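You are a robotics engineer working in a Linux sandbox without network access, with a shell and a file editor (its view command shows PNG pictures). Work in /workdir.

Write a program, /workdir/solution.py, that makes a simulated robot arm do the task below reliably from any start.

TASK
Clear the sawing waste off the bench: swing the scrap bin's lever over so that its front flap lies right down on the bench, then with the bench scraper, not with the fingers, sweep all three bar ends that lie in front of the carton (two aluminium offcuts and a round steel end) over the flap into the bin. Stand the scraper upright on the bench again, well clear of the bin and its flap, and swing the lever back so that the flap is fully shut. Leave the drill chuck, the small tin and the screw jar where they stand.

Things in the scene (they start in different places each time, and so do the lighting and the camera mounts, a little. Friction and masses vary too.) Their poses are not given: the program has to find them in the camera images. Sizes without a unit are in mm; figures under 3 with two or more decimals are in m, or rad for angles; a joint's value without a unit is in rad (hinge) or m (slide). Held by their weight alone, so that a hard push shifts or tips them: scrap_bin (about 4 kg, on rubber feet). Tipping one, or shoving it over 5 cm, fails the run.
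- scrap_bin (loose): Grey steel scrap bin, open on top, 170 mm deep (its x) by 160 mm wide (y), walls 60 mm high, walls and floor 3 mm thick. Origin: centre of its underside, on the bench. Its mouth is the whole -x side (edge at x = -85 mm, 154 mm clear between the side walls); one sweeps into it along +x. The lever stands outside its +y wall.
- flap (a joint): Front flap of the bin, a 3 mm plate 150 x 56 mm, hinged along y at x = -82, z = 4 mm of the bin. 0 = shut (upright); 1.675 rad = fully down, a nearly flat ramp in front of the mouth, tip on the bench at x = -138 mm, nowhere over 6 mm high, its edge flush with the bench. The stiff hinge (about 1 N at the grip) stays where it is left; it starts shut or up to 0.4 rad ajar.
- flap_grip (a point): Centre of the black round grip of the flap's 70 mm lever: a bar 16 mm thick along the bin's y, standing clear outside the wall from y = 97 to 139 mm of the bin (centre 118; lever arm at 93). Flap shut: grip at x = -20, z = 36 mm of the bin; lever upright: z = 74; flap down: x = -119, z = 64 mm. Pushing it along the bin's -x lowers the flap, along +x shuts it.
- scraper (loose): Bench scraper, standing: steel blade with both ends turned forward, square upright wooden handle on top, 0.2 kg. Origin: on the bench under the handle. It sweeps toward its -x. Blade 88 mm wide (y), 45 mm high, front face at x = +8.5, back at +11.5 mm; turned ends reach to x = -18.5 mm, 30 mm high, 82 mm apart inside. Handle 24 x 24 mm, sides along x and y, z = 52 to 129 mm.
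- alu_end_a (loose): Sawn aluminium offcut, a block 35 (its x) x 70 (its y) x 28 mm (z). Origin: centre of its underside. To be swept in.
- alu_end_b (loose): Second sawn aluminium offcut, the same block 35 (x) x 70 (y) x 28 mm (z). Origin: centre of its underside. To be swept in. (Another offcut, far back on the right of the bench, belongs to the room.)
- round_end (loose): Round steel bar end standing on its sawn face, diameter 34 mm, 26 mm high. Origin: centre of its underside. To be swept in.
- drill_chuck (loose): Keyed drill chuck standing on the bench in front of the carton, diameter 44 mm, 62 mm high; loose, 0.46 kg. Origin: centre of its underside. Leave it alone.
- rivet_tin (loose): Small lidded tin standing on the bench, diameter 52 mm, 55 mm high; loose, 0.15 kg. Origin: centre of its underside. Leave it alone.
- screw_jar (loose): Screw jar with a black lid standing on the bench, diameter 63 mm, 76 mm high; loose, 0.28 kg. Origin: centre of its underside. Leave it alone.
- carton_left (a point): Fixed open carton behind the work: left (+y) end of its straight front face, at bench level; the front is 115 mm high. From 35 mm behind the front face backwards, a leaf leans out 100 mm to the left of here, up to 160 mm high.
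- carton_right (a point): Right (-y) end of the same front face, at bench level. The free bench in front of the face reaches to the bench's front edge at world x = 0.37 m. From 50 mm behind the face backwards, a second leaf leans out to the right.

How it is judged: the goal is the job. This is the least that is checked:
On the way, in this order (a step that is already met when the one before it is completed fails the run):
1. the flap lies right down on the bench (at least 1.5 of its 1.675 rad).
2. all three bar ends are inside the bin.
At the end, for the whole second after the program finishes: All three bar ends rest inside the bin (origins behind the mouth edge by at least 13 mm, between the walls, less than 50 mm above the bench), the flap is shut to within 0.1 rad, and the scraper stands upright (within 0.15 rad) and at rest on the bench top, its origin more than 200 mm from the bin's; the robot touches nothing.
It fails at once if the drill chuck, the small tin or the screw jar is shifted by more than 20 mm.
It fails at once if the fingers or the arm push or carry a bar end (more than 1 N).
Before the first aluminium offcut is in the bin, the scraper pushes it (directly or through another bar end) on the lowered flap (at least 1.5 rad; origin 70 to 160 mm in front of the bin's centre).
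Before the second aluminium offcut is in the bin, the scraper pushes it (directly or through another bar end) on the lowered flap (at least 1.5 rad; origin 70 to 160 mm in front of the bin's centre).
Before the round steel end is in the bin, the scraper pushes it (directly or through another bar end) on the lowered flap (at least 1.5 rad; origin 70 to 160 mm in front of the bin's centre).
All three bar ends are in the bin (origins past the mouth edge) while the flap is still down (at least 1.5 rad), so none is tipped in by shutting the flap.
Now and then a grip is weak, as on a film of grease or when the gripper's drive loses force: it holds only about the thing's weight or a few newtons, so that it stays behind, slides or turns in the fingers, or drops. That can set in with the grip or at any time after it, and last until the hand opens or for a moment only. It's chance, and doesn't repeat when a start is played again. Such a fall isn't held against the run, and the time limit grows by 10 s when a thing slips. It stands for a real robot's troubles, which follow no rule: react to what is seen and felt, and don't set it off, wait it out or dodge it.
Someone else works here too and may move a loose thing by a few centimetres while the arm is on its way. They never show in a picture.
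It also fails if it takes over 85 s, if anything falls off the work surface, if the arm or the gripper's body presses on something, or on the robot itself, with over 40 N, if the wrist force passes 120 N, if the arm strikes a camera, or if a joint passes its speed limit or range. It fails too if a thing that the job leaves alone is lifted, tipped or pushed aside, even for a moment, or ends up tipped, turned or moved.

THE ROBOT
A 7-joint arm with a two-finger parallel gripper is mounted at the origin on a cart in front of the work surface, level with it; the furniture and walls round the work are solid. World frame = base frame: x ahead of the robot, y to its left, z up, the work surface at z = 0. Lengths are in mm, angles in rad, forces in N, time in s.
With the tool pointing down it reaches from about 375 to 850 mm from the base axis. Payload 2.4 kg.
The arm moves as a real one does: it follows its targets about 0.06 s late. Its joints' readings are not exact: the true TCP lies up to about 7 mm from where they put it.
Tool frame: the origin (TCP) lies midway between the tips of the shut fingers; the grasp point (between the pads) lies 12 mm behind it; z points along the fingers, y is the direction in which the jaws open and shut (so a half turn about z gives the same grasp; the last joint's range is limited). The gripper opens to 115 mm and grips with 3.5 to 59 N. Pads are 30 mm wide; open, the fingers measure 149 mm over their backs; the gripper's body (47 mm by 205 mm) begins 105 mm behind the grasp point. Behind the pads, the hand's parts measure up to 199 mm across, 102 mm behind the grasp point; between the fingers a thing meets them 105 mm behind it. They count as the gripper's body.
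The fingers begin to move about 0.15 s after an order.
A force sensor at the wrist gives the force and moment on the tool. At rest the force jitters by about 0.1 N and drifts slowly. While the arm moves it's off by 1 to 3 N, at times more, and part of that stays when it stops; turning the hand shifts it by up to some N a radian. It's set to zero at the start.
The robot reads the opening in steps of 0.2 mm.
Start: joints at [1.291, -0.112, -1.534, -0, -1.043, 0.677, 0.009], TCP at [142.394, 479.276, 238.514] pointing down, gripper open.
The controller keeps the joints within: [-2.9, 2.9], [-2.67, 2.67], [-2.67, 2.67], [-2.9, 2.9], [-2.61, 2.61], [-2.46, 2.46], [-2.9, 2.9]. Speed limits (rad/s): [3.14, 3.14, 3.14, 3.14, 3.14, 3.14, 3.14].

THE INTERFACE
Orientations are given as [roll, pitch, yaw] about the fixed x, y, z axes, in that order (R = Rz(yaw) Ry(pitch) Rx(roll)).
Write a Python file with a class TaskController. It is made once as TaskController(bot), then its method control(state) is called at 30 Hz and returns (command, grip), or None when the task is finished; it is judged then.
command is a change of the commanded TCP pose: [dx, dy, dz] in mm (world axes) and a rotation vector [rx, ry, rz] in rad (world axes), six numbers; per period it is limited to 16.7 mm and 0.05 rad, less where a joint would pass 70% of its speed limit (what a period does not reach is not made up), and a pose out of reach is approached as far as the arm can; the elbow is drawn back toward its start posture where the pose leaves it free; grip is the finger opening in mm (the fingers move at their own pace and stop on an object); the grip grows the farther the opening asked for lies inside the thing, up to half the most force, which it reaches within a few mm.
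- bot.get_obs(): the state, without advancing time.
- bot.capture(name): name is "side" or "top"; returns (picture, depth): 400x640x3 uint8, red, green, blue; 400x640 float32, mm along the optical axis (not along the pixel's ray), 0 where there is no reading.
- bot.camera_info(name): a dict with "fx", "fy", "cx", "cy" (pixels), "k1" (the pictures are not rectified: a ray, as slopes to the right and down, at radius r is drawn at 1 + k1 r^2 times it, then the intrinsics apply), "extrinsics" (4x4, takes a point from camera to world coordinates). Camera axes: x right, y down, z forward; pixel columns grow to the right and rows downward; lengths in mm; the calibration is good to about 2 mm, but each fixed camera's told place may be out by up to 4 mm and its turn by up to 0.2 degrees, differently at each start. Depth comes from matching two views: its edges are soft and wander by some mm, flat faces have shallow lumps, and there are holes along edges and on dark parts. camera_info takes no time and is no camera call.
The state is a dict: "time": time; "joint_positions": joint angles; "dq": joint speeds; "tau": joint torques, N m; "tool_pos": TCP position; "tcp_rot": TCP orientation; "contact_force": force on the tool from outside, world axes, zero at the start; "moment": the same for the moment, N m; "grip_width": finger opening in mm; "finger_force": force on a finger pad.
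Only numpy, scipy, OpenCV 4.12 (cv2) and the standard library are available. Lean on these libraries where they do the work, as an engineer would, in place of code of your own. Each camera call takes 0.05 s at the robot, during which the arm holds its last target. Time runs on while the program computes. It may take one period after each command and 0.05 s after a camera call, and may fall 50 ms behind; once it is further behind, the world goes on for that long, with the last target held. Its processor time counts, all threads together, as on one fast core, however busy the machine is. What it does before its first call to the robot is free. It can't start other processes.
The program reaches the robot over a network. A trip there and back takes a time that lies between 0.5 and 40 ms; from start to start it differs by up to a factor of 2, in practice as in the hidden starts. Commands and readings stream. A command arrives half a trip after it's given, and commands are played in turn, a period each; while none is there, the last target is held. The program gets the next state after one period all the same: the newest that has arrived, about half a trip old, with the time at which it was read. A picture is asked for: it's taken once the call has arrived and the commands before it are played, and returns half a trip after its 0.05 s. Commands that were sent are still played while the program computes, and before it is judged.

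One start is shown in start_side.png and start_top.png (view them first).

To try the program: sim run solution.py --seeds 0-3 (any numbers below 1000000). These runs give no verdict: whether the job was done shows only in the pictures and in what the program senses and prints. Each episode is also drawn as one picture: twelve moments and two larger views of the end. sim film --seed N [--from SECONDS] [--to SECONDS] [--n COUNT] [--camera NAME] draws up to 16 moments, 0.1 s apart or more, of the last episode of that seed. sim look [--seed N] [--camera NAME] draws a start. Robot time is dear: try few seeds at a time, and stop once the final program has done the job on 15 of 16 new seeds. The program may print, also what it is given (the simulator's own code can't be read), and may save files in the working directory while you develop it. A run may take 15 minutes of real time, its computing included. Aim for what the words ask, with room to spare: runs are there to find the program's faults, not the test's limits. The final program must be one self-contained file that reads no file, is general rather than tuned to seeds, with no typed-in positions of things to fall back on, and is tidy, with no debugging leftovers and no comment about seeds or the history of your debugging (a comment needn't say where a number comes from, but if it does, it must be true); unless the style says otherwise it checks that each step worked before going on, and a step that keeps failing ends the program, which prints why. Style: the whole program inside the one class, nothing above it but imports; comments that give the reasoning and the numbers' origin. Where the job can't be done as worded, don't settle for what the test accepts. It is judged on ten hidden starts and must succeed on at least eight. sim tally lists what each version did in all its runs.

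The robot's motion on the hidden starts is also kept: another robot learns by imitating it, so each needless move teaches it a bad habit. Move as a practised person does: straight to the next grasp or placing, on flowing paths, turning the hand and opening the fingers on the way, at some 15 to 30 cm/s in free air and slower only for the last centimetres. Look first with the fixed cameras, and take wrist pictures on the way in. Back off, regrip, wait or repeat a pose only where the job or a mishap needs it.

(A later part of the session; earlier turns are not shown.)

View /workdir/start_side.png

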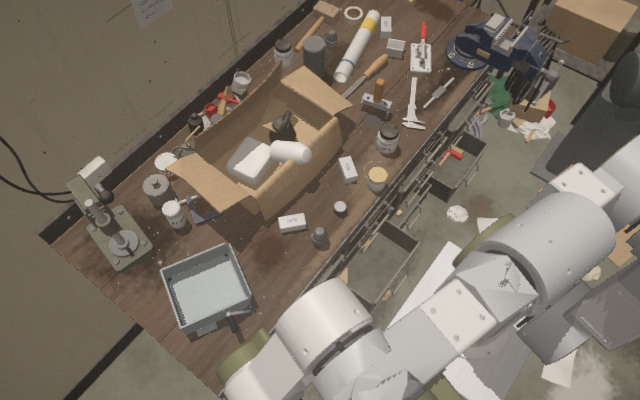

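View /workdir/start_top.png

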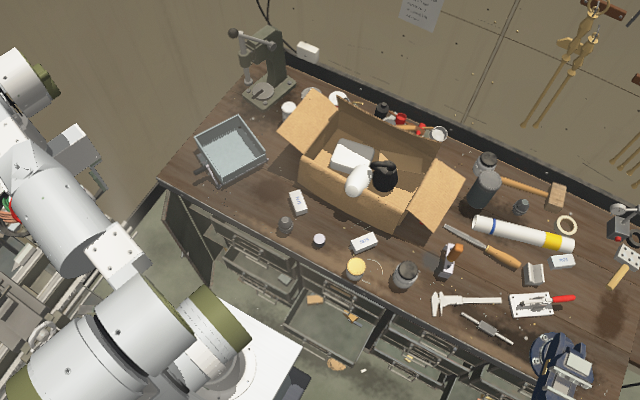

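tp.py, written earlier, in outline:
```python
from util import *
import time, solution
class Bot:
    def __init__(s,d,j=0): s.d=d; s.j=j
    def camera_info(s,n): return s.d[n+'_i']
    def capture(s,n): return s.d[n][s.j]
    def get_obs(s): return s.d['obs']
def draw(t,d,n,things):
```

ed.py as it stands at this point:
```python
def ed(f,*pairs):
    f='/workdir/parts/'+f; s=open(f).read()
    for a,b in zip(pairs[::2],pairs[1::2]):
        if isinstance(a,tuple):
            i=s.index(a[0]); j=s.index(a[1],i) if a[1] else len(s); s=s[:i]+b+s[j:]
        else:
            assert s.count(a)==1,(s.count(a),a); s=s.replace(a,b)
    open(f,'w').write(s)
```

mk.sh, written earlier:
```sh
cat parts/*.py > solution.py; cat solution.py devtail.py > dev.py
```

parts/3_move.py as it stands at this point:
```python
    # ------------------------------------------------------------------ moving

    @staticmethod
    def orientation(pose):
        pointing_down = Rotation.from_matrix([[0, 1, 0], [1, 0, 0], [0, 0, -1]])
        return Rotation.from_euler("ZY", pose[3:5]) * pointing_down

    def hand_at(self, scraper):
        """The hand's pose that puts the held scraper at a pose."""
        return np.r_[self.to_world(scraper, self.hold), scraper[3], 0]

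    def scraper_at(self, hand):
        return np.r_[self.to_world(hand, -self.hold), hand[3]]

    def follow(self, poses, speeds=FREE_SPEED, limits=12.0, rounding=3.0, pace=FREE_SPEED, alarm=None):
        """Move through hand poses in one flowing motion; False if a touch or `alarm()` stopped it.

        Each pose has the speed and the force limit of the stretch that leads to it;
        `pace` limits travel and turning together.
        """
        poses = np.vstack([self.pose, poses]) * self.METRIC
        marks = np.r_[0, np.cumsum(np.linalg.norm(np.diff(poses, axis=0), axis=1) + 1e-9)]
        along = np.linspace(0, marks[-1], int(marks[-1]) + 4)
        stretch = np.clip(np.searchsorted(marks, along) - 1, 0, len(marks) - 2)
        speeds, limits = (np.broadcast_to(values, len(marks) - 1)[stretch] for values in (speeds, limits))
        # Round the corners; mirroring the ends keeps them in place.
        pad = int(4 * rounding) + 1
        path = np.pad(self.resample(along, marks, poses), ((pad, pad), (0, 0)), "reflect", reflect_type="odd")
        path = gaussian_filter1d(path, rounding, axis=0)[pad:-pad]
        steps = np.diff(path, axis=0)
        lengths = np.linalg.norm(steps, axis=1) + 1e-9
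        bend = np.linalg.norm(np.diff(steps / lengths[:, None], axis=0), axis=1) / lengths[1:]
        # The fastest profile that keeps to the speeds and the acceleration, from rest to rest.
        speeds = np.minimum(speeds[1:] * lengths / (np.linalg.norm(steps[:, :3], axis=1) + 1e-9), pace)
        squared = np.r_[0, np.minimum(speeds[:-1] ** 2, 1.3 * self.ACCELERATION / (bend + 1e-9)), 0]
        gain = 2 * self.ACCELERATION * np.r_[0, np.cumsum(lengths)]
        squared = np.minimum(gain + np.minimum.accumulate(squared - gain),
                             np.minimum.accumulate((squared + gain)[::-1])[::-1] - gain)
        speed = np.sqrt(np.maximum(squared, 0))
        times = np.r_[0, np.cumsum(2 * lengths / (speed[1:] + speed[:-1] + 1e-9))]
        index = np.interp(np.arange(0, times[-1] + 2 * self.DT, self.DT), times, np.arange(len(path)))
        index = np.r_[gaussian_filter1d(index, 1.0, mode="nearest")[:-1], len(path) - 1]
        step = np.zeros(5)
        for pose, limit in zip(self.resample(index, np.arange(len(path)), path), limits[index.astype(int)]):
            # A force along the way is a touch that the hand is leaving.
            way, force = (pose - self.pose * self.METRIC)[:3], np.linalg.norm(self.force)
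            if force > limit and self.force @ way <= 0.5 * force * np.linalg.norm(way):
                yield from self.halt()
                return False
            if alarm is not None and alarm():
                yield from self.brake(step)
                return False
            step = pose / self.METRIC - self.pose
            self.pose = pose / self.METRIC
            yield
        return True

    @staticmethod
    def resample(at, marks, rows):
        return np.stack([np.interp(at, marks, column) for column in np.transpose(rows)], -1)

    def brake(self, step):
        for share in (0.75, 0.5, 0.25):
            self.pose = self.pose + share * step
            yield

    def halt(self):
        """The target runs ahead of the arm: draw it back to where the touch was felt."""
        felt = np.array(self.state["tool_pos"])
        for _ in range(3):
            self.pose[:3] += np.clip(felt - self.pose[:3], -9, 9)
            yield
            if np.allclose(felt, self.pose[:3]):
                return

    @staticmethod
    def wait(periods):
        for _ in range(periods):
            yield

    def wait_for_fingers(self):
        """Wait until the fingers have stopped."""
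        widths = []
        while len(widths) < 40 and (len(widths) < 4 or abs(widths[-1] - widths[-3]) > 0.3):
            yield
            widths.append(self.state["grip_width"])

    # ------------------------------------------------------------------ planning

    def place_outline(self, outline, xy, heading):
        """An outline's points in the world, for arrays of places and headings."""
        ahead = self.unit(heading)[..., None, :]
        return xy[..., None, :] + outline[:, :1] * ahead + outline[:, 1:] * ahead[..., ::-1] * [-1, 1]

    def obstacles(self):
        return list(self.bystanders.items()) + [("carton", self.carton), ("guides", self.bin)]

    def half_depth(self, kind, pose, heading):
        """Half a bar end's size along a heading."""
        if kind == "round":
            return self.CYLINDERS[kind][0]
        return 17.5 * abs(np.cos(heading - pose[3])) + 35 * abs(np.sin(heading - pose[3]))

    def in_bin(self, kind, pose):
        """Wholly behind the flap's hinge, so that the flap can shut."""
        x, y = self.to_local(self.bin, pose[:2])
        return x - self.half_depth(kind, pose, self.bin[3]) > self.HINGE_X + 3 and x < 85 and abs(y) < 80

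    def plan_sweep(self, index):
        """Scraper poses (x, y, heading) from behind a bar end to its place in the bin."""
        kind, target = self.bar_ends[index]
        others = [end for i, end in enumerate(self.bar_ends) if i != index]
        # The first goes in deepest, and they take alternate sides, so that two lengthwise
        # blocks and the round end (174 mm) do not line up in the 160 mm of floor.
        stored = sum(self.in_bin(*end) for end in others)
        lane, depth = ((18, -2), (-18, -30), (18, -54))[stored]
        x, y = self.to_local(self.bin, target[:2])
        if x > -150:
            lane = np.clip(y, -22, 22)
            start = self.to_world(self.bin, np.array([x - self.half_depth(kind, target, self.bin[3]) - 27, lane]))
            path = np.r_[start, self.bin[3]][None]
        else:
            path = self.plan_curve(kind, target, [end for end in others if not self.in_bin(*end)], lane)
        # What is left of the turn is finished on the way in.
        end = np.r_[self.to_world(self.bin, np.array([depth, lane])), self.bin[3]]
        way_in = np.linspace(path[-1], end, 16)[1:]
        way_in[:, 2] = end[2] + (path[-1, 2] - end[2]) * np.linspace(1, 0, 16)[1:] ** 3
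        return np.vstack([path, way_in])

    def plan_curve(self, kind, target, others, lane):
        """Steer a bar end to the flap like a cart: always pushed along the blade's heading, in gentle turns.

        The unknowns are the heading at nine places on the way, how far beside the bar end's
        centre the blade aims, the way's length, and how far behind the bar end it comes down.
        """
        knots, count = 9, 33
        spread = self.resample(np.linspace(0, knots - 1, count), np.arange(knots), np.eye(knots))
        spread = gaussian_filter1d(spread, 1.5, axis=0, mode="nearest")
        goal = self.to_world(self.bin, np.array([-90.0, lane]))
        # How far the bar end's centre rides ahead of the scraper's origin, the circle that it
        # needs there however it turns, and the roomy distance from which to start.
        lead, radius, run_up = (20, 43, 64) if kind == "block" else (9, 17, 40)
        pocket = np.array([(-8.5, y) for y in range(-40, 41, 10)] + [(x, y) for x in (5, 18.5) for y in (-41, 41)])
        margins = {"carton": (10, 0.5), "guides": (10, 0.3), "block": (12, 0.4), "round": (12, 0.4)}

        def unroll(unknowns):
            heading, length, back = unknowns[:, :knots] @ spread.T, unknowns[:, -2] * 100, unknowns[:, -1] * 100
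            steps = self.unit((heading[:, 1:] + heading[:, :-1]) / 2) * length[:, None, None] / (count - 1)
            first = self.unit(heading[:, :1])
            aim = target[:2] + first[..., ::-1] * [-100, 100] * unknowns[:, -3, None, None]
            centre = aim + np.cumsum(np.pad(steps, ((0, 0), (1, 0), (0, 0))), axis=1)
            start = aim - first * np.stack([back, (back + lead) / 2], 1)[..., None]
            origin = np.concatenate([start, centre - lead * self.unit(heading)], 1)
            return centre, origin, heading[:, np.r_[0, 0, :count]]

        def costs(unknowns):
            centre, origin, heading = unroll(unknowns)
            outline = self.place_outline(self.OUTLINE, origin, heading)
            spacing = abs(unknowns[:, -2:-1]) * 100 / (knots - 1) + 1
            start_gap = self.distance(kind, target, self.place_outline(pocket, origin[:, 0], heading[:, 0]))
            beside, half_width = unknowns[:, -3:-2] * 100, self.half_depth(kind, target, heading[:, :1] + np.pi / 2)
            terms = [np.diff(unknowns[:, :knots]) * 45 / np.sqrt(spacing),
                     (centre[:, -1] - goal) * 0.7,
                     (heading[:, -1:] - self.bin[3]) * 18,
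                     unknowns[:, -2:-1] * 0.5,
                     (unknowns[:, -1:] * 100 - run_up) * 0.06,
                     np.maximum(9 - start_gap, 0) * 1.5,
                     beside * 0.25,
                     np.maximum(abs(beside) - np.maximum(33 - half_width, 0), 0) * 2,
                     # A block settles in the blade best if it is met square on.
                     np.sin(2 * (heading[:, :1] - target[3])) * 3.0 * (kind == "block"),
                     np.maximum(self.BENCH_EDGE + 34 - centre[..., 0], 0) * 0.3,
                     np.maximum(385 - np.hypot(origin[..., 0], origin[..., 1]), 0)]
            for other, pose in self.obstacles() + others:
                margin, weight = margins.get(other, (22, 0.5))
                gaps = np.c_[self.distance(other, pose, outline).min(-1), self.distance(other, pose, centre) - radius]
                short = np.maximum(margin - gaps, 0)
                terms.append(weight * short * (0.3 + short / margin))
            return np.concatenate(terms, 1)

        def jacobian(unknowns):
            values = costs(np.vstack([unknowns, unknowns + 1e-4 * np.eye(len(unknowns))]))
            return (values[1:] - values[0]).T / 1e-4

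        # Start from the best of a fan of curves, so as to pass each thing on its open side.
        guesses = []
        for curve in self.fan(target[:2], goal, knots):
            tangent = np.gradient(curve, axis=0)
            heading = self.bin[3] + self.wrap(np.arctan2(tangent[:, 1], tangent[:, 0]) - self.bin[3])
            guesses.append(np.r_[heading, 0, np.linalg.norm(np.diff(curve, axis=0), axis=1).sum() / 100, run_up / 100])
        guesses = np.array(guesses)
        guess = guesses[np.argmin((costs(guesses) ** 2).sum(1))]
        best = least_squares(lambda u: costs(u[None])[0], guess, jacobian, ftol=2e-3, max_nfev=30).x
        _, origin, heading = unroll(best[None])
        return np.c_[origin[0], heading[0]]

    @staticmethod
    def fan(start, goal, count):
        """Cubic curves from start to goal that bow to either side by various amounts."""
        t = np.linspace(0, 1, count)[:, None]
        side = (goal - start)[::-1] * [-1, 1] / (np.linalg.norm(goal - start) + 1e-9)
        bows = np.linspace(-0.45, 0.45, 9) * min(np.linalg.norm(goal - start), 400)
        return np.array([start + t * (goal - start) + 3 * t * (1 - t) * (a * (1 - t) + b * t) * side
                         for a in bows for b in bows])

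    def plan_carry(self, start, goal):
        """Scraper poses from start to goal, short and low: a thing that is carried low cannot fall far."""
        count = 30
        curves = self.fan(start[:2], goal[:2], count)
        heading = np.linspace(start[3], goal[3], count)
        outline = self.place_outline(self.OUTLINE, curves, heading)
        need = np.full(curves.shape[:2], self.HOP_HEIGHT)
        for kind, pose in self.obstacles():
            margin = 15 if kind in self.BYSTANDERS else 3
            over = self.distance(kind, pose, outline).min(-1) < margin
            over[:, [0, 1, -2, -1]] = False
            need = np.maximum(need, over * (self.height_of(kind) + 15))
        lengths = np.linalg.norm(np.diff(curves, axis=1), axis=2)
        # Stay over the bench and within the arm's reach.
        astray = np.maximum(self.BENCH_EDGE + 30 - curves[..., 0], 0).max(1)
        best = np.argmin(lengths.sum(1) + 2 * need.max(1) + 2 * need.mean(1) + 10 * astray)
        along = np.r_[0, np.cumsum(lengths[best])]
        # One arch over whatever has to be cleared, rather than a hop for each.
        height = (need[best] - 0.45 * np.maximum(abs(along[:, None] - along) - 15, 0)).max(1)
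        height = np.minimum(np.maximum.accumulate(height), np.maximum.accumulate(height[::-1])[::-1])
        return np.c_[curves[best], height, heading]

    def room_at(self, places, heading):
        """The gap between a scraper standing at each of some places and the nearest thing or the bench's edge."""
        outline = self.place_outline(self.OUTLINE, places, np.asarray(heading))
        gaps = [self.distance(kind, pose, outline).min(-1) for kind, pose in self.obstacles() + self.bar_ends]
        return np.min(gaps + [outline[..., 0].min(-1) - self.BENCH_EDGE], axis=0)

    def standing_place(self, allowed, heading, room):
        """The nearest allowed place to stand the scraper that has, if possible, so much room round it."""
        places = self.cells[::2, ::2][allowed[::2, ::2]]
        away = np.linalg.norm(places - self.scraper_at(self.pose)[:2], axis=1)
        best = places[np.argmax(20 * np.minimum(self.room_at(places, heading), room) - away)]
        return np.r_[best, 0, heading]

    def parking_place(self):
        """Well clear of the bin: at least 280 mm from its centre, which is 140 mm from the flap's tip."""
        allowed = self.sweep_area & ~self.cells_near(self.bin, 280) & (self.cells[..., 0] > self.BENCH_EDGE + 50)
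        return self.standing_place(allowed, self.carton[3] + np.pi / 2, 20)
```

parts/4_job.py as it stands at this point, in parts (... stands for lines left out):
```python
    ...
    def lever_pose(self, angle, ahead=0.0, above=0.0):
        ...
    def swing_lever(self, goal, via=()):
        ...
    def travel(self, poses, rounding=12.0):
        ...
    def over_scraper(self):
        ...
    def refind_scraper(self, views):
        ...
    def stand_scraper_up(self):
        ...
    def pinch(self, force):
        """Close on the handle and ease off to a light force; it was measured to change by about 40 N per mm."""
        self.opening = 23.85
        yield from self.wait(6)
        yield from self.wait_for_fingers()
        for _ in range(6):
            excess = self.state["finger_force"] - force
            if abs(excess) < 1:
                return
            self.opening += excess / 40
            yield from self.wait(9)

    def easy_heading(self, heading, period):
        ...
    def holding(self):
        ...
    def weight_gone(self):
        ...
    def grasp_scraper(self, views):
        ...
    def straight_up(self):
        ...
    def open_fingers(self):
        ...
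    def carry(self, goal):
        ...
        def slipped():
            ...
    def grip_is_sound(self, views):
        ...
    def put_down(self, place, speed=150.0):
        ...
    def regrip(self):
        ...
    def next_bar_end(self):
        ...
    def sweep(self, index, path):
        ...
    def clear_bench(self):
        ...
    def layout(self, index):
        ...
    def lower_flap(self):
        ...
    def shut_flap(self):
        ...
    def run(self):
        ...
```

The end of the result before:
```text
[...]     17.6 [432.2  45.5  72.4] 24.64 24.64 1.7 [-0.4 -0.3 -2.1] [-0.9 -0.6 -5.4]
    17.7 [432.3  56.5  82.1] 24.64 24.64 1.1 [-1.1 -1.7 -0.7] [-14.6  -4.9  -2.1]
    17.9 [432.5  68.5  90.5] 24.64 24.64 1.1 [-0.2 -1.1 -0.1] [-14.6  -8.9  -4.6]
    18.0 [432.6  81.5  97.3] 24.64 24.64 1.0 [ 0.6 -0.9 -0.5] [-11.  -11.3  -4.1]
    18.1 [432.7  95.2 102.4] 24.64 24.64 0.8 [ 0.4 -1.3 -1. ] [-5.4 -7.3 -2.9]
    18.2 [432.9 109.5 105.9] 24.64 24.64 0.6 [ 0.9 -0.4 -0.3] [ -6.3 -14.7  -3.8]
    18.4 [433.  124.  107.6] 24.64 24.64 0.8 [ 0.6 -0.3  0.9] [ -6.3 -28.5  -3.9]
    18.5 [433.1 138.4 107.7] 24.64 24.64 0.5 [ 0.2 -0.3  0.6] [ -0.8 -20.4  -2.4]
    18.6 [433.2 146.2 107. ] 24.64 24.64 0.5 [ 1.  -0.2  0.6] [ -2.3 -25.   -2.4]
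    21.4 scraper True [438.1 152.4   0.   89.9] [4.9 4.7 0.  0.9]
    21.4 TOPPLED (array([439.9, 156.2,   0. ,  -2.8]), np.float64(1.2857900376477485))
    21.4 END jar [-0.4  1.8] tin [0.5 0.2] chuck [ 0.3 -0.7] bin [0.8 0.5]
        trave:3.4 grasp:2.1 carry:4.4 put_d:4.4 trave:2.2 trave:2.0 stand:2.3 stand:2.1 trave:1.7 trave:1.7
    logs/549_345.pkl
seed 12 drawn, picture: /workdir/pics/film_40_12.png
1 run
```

```bash
cd /workdir; cat > mc.py <<'E'
from tp import *
rng=np.random.default_rng(0); R=[]; ims=[]
for k in range(12):
  t=T(Bot(load(k))); t.survey(); t.hold=np.array([0,0,72.]); E0=list(t.bar_ends)
  for n in range(45):
    t.bar_ends=list(E0); which=n%3 if n>26 else 0
    for j in range(which): i=t.next_bar_end(); t.bar_ends[i]=(E0[i][0],t.bin.copy())
    i=t.next_bar_end(); kind,p=t.bar_ends[i]; a=rng.uniform(0,6.28); r=rng.uniform(15,32)
    p=p+[r*np.cos(a),r*np.sin(a),0,rng.uniform(0,3.14)]; t.bar_ends[i]=(kind,p)
    body=t.cells[t.distance(kind,p,t.cells)<0]
    free=min(t.distance(kk,q,body).min() for kk,q in t.obstacles()+[e for j,e in enumerate(t.bar_ends) if j!=i])
    if free<8 or p[0]<392: continue
    P=t.plan_sweep(i); Q=t.resample(np.linspace(0,len(P)-1,200),np.arange(len(P)),P)
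    dense=t.resample(np.linspace(0,8,40),np.arange(9),t.OUTLINE); O=t.place_outline(dense,Q[:,:2],Q[:,2])
    by=min(t.distance(kk,q,O).min() for kk,q in t.bystanders.items()); ca=t.distance('carton',t.carton,O).min()
    st=min(t.distance(kk,q,O[0]).min() for kk,q in t.bar_ends); off=t.to_local(np.insert(P[0],2,0),p[:2])[1]
    R.append((k,which,free,by,ca,st,off,t.half_depth(kind,p,P[0,2]+np.pi/2),t.distance('guides',t.bin,O).min()))
    if (by<6 or ca<-3 or st<4) and len(ims)<18:
      im=np.full((260,640,3),255,np.uint8); f=lambda p:np.int32(np.c_[330-p[...,1].ravel(),610-p[...,0].ravel()])
      for kk,q in t.obstacles()+t.bar_ends:
        for c in t.cells[t.distance(kk,q,t.cells)<0]: cv2.circle(im,tuple(f(c)[0].tolist()),2,(120,120,120),-1)
      cv2.polylines(im,[f(O[0])],False,(0,0,255),2); cv2.polylines(im,[f(O[:,0]),f(O[:,-1])],False,(0,0,255),1); cv2.putText(im,'free %.0f by %.0f carton %.0f start %.0f off %.0f'%(free,by,ca,st,off),(5,250),0,.6,(255,0,0)); ims.append(im)
R=np.array(R); print(len(R)); 
for j,nm in ((3,'by'),(4,'carton'),(5,'start'),(8,'guides')): print(nm,np.percentile(R[:,j],[0,1,3,10,30,50]))
print('overhang',np.percentile(abs(R[:,6])+R[:,7],[50,90,99,100]),'bad',np.mean((R[:,3]<6)|(R[:,4]<-3)|(R[:,5]<4)))
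ims+=[np.zeros((260,640,3),np.uint8)]*(-len(ims)%3 if ims else 3); cv2.imwrite('a.png',np.vstack([np.hstack(ims[i:i+3]) for i in range(0,len(ims),3)]))
E
export OMP_NUM_THREADS=1 OPENBLAS_NUM_THREADS=1; python3 mc.py
```

View /workdir/a.png

```text
382
by [-20.97 -19.32   3.63   8.46  11.84  15.48]
carton [-4.89  0.06  1.34  3.47  5.37  8.79]
start [-13.79   2.82   5.97   8.1   11.26  15.98]
guides [ 5.93  6.65  7.03  9.33 13.98 14.99]
overhang [36.06 42.3  46.58 49.11] bad 0.05235602094240838
```

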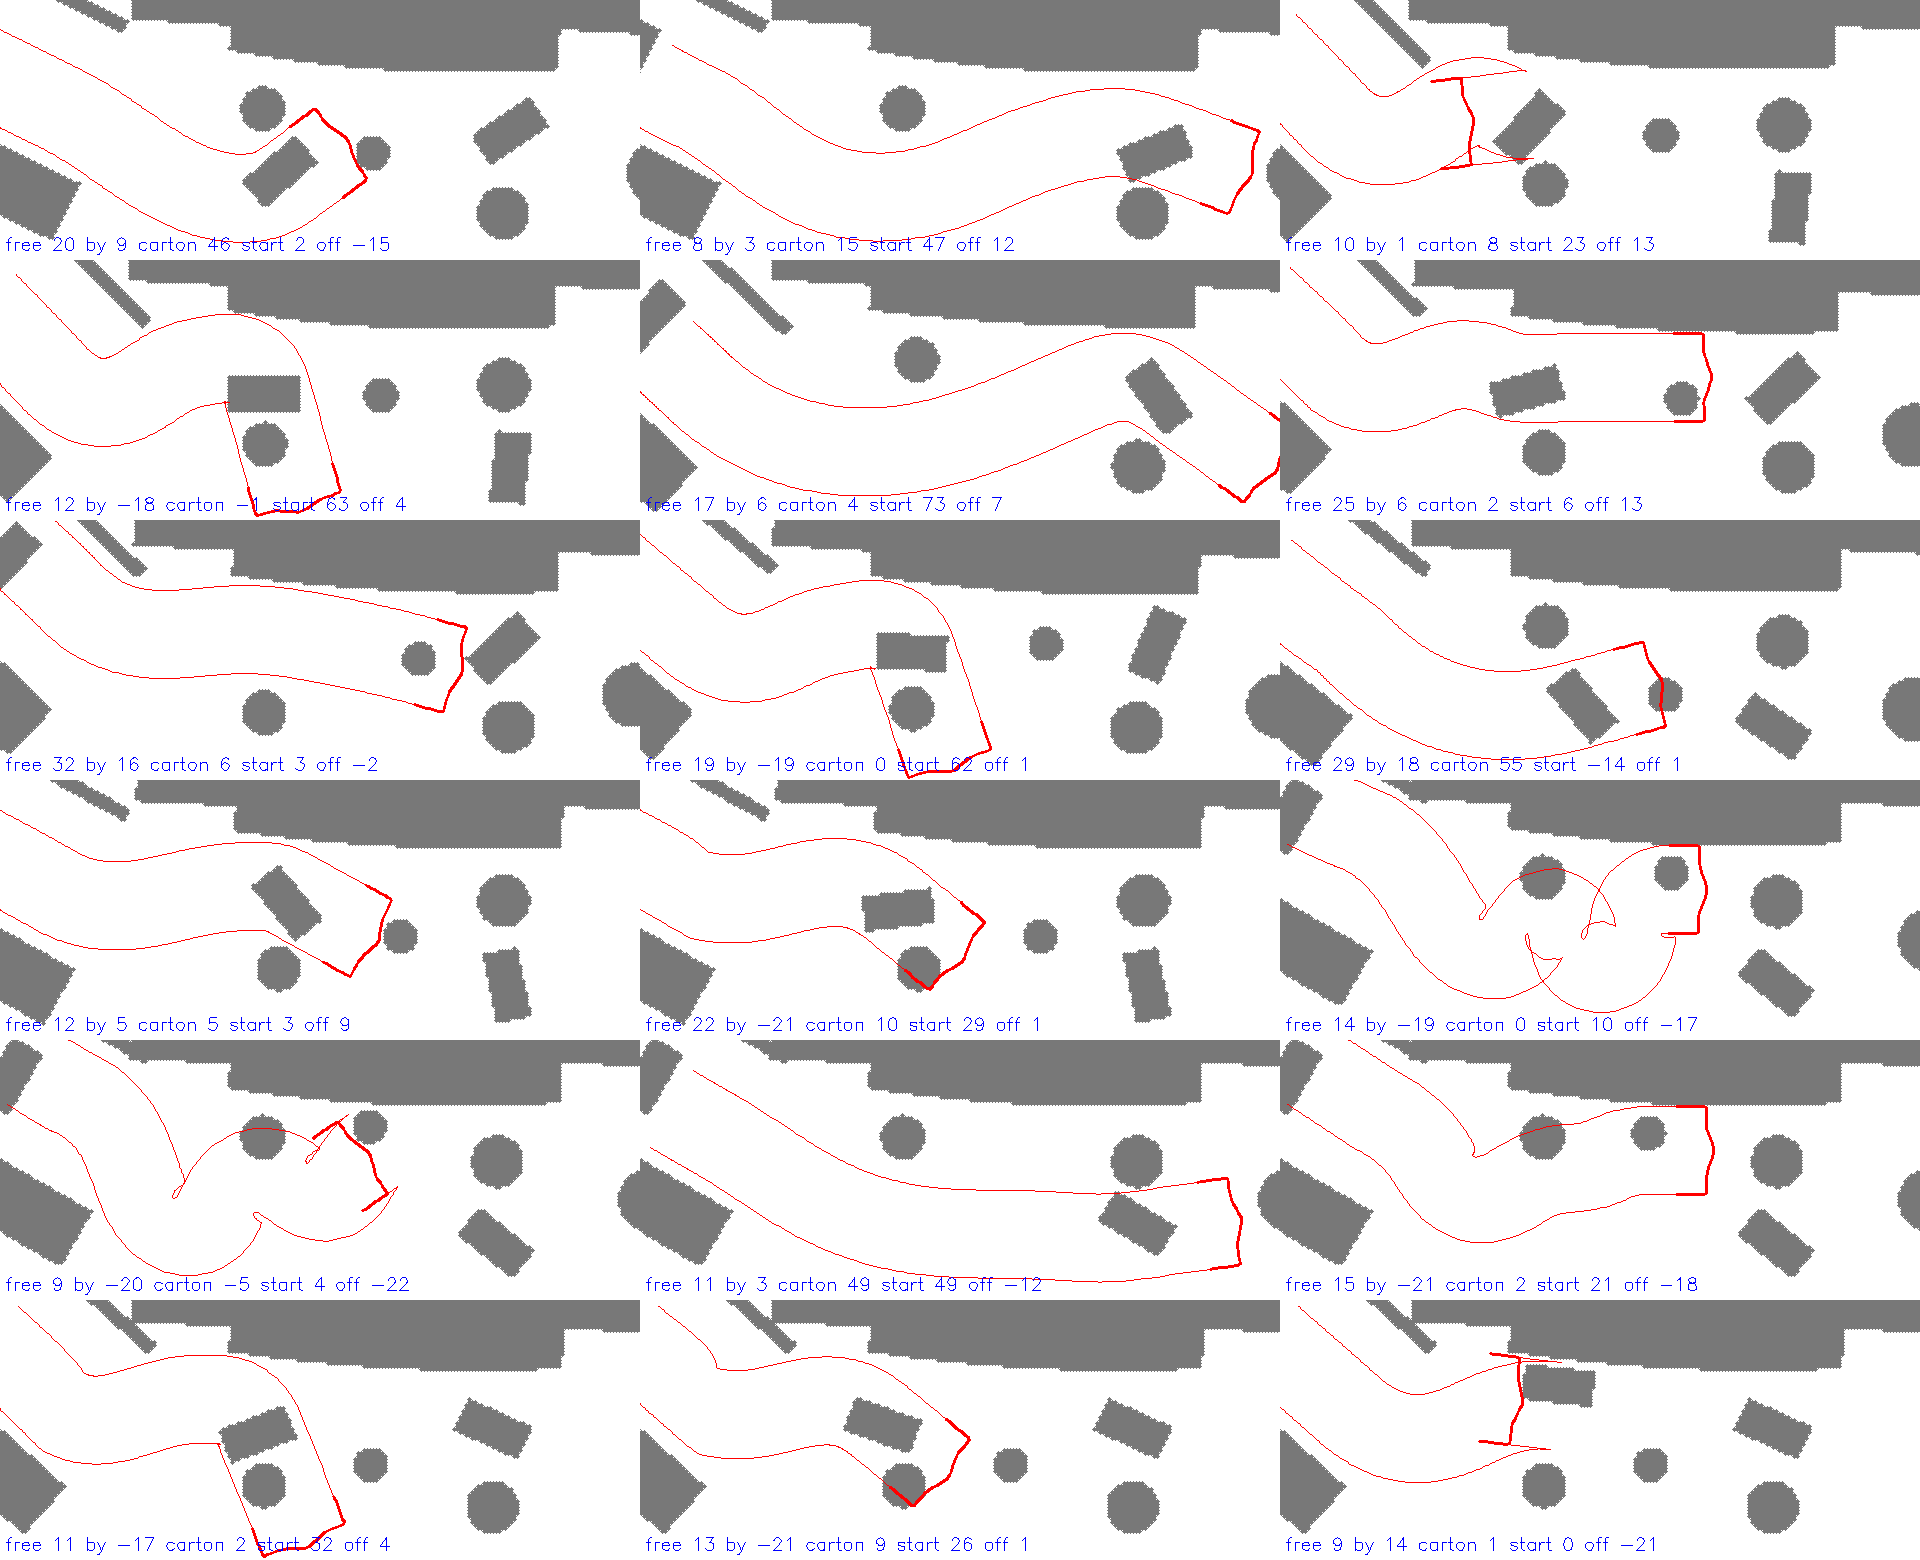

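```bash
cd /workdir; python3 - <<'E'
from ed import ed
ed('3_move.py',('    def plan_curve','    @staticmethod\n    def fan'),'''    def plan_curve(self, kind, target, others, lane):
        """Steer a bar end to the flap like a cart: pushed along the blade's heading, in gentle turns.

        The unknowns are the direction at nine places on the way; how far the blade is skewed
        from it at first; and, in units of 100 mm, how far beside the bar end's centre the blade
        aims, the way's length, and how far behind the bar end the blade comes down.
        """
        knots, count = 9, 33
        spread = self.resample(np.linspace(0, knots - 1, count), np.arange(knots), np.eye(knots))
        spread = gaussian_filter1d(spread, 1.5, axis=0, mode="nearest")
        fade = np.exp(-(np.arange(count) / 7) ** 2)
        goal = self.to_world(self.bin, np.array([-90.0, lane]))
        # How far the bar end's centre rides ahead of the scraper's origin, the circle that it needs
        # there however it turns, a roomy run-up, and the most skew with which it stays in the blade.
        lead, radius, run_up, most_skew = (20, 43, 64, 0.3) if kind == "block" else (9, 17, 40, 0.8)
        lower = np.r_[np.full(knots, self.bin[3] - 2.4), -most_skew, -0.24, 0.4, (lead - 2) / 100]
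        upper = np.r_[np.full(knots, self.bin[3] + 2.4), most_skew, 0.24, 10, 0.8]
        pocket = np.array([(-8.5, y) for y in range(-40, 41, 10)] + [(x, y) for x in (5, 18.5) for y in (-41, 41)])
        # The gap wanted from each thing and its weight. Brushing the carton does no harm; brushing a bystander does.
        margins = {"carton": (10, 0.5), "guides": (10, 0.3), "block": (12, 0.4), "round": (12, 0.4)}

        def unroll(unknowns):
            """The blade's pocket on the way, and the scraper's origin and heading with three run-up places first."""
            direction = unknowns[:, :knots] @ spread.T
            heading = direction + unknowns[:, knots, None] * fade
            beside, length, back = 100 * unknowns[:, -3:].T[..., None, None]
            steps = self.unit((direction[:, 1:] + direction[:, :-1]) / 2) * length / (count - 1)
            first = self.unit(heading[:, :1])
            aim = target[:2] + beside * first[..., ::-1] * [-1, 1]
            centre = aim + np.cumsum(np.pad(steps, ((0, 0), (1, 0), (0, 0))), axis=1)
            start = aim - first * (lead + (back - lead) * np.array([[1], [2 / 3], [1 / 3]]))
            origin = np.concatenate([start, centre - lead * self.unit(heading)], 1)
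            return centre, origin, heading[:, np.r_[0, 0, 0, :count]]

        def costs(unknowns):
            centre, origin, heading = unroll(unknowns)
            skew, (beside, length, back) = unknowns[:, knots, None], 100 * unknowns[:, -3:].T[..., None]
            outline = self.place_outline(self.OUTLINE, origin, heading)
            start_gap = self.distance(kind, target, self.place_outline(pocket, origin[:, 0], heading[:, 0]))
            half_width = self.half_depth(kind, target, heading[:, :1] + np.pi / 2)
            terms = [np.diff(unknowns[:, :knots]) * 45 / np.sqrt(length / (knots - 1)),
                     (centre[:, -1] - goal) * 0.7,
                     (heading[:, -1:] - self.bin[3]) * 18,
                     length * 0.005, skew * 8 / most_skew, beside * 0.25, (back - run_up) * 0.06,
                     # The blade comes down clear of the bar end and takes it between its turned ends.
                     np.maximum(9 - start_gap, 0) * 1.5,
                     np.maximum(abs(beside) - np.maximum(33 - half_width, 0), 0) * 2,
                     # A block settles in the blade best if it is met square on.
                     np.sin(2 * (heading[:, :1] - target[3])) * 3.0 * (kind == "block"),
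                     # The bar end stays on the bench, and the hand beyond the arm's least reach of 375 mm.
                     np.maximum(self.BENCH_EDGE + 34 - centre[..., 0], 0) * 0.3,
                     np.maximum(385 - np.hypot(origin[..., 0], origin[..., 1]), 0)]
            for other, pose in self.obstacles() + others:
                margin, weight = margins.get(other, (22, 0.5))
                gaps = np.c_[self.distance(other, pose, outline).min(-1),
                             self.distance(other, pose, centre) - radius + fade * (radius - half_width)]
                short = np.maximum(margin - gaps, 0)
                short[:, 0] *= 1.5 if other in ("block", "round") else 1    # it must not come down on one
                terms.append(weight * short * (0.3 + short / margin))
            return np.concatenate(terms, 1)

        def jacobian(unknowns):
            values = costs(np.vstack([unknowns, unknowns + 1e-4 * np.eye(len(unknowns))]))
            return (values[1:] - values[0]).T / 1e-4

        # Start from the best of a fan of curves, so as to pass each thing on its open side.
        curves = self.fan(target[:2], goal, knots)
        tangents = np.gradient(curves, axis=1)
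        directions = self.bin[3] + self.wrap(np.arctan2(tangents[..., 1], tangents[..., 0]) - self.bin[3])
        lengths = np.linalg.norm(np.diff(curves, axis=1), axis=2).sum(1)
        best = None
        # If the result is tight, try again with other ways to begin: (skew's share, beside, run-up's share).
        for skew, beside, back in ((0, 0, 1), (0, 0, 0.7), (0.7, 12, 0.8), (-0.7, -12, 0.8), (0.7, -12, 0.8), (-0.7, 12, 0.8)):
            rest = np.tile([skew * most_skew, beside / 100, 0, back * run_up / 100], (len(curves), 1))
            rest[:, 2] = lengths / 100
            guesses = np.clip(np.c_[directions, rest], lower + 1e-3, upper - 1e-3)
            guess = guesses[np.argmin((costs(guesses) ** 2).sum(1))]
            result = least_squares(lambda u: costs(u[None])[0], guess, jacobian, (lower, upper), ftol=2e-3, max_nfev=30)
            if best is None or result.cost < best.cost:
                best = result
            _, origin, heading = unroll(best.x[None])
            outline = self.place_outline(self.OUTLINE, origin[0], heading[0])
            room = min(self.distance(*thing, outline).min() for thing in self.bystanders.items())
            if room > 10 and all(self.distance(*end, outline[0]).min() > 7 for end in others):
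                break
        if room < 1:
            raise self.Failure(f"the {kind} cannot be swept out without touching something that must be left alone")
        return np.c_[origin[0], heading[0]]

''')
ed('4_job.py','''        self.opening = 23.85
        yield from self.wait(6)
        yield from self.wait_for_fingers()
''','''        self.opening = 22.0                 # firmly at first, which turns the handle square to the pads
        yield from self.wait(6)
        yield from self.wait_for_fingers()
        self.opening = self.state["grip_width"]
        yield from self.wait(9)
''')
ed('1_init.py','''        try:
''','''        try:
            if np.linalg.norm(state["tool_pos"] - self.pose[:3]) > 80:
                raise self.Failure("the arm does not follow its target")
''')
E
sh mk.sh; sed -i 's/    P=t.plan_sweep(i); Q/    t0=time.process_time()\n    try: P=t.plan_sweep(i)\n    except T.Failure: print("refused",k,which,p,free); continue\n    TT.append(time.process_time()-t0); Q/; s/R=\[\]; ims/TT=[]; R=[]; ims/' mc.py; echo 'print(np.percentile(TT,[50,90,100]))' >> mc.py; export OMP_NUM_THREADS=1 OPENBLAS_NUM_THREADS=1; python3 mc.py; cp a.png c.png; python3 t4.py | grep '  t' | awk '{print $2,"|",$5,$7,$9,$11,$13,$21,$24}' | paste - - -
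```

View /workdir/c.png

```text
382
by [ 2.51  5.67  6.68  9.26 12.42 15.48]
carton [-6.82  0.17  2.43  3.4   5.51  7.61]
start [ 0.71  4.92  7.42  9.51 11.96 16.35]
guides [ 6.59  6.69  7.77 11.   14.81 15.  ]
overhang [34.77 40.38 43.86 46.14] bad 0.034031413612565446
[0.03 0.17 0.32]
0.03 | 276 129 20 63 14 527 91.0	0.02 | 188 53 20 20 15 116 43.0	0.02 | 43 15 20 8 13 165 77.0
0.03 | 341 120 14 3 15 80 43.0	0.02 | 260 36 13 4 8 90 77.0	0.03 | 154 13 13 3 15 79 77.0
0.02 | 349 120 20 79 15 187 70.0	0.03 | 258 76 21 8 15 129 43.0	0.03 | 98 16 21 9 15 220 70.0
0.02 | 256 127 21 6 15 83 91.0	0.02 | 145 33 19 8 10 128 77.0	0.02 | 43 16 18 7 15 101 77.0
0.03 | 243 136 15 6 15 91 91.0	0.02 | 143 41 15 6 9 113 77.0	0.02 | 19 10 15 5 15 92 77.0
0.03 | 238 116 12 4 15 105 70.0	0.03 | 150 28 13 5 10 130 77.0	0.02 | 21 15 13 4 15 103 77.0
0.02 | 243 125 25 71 15 355 91.0	0.02 | 159 47 21 36 15 168 43.0	0.03 | 27 19 21 71 15 338 43.0
0.04 | 245 115 23 86 15 216 91.0	0.04 | 142 20 21 14 15 178 43.0	0.02 | 22 17 29 87 15 289 43.0
0.03 | 340 108 15 6 15 130 43.0	0.03 | 258 22 15 6 13 191 77.0	0.03 | 162 16 15 5 15 131 77.0
0.03 | 263 123 20 48 14 353 91.0	0.06 | 201 48 21 7 15 97 43.0	0.04 | 40 14 20 48 14 365 43.0
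0.03 | 346 129 12 4 15 91 70.0	0.03 | 281 36 13 4 9 112 77.0	0.03 | 119 15 12 3 15 86 77.0
0.03 | 243 106 16 6 15 77 91.0	0.03 | 159 22 17 6 7 84 77.0	0.03 | 24 20 16 5 15 81 77.0
```

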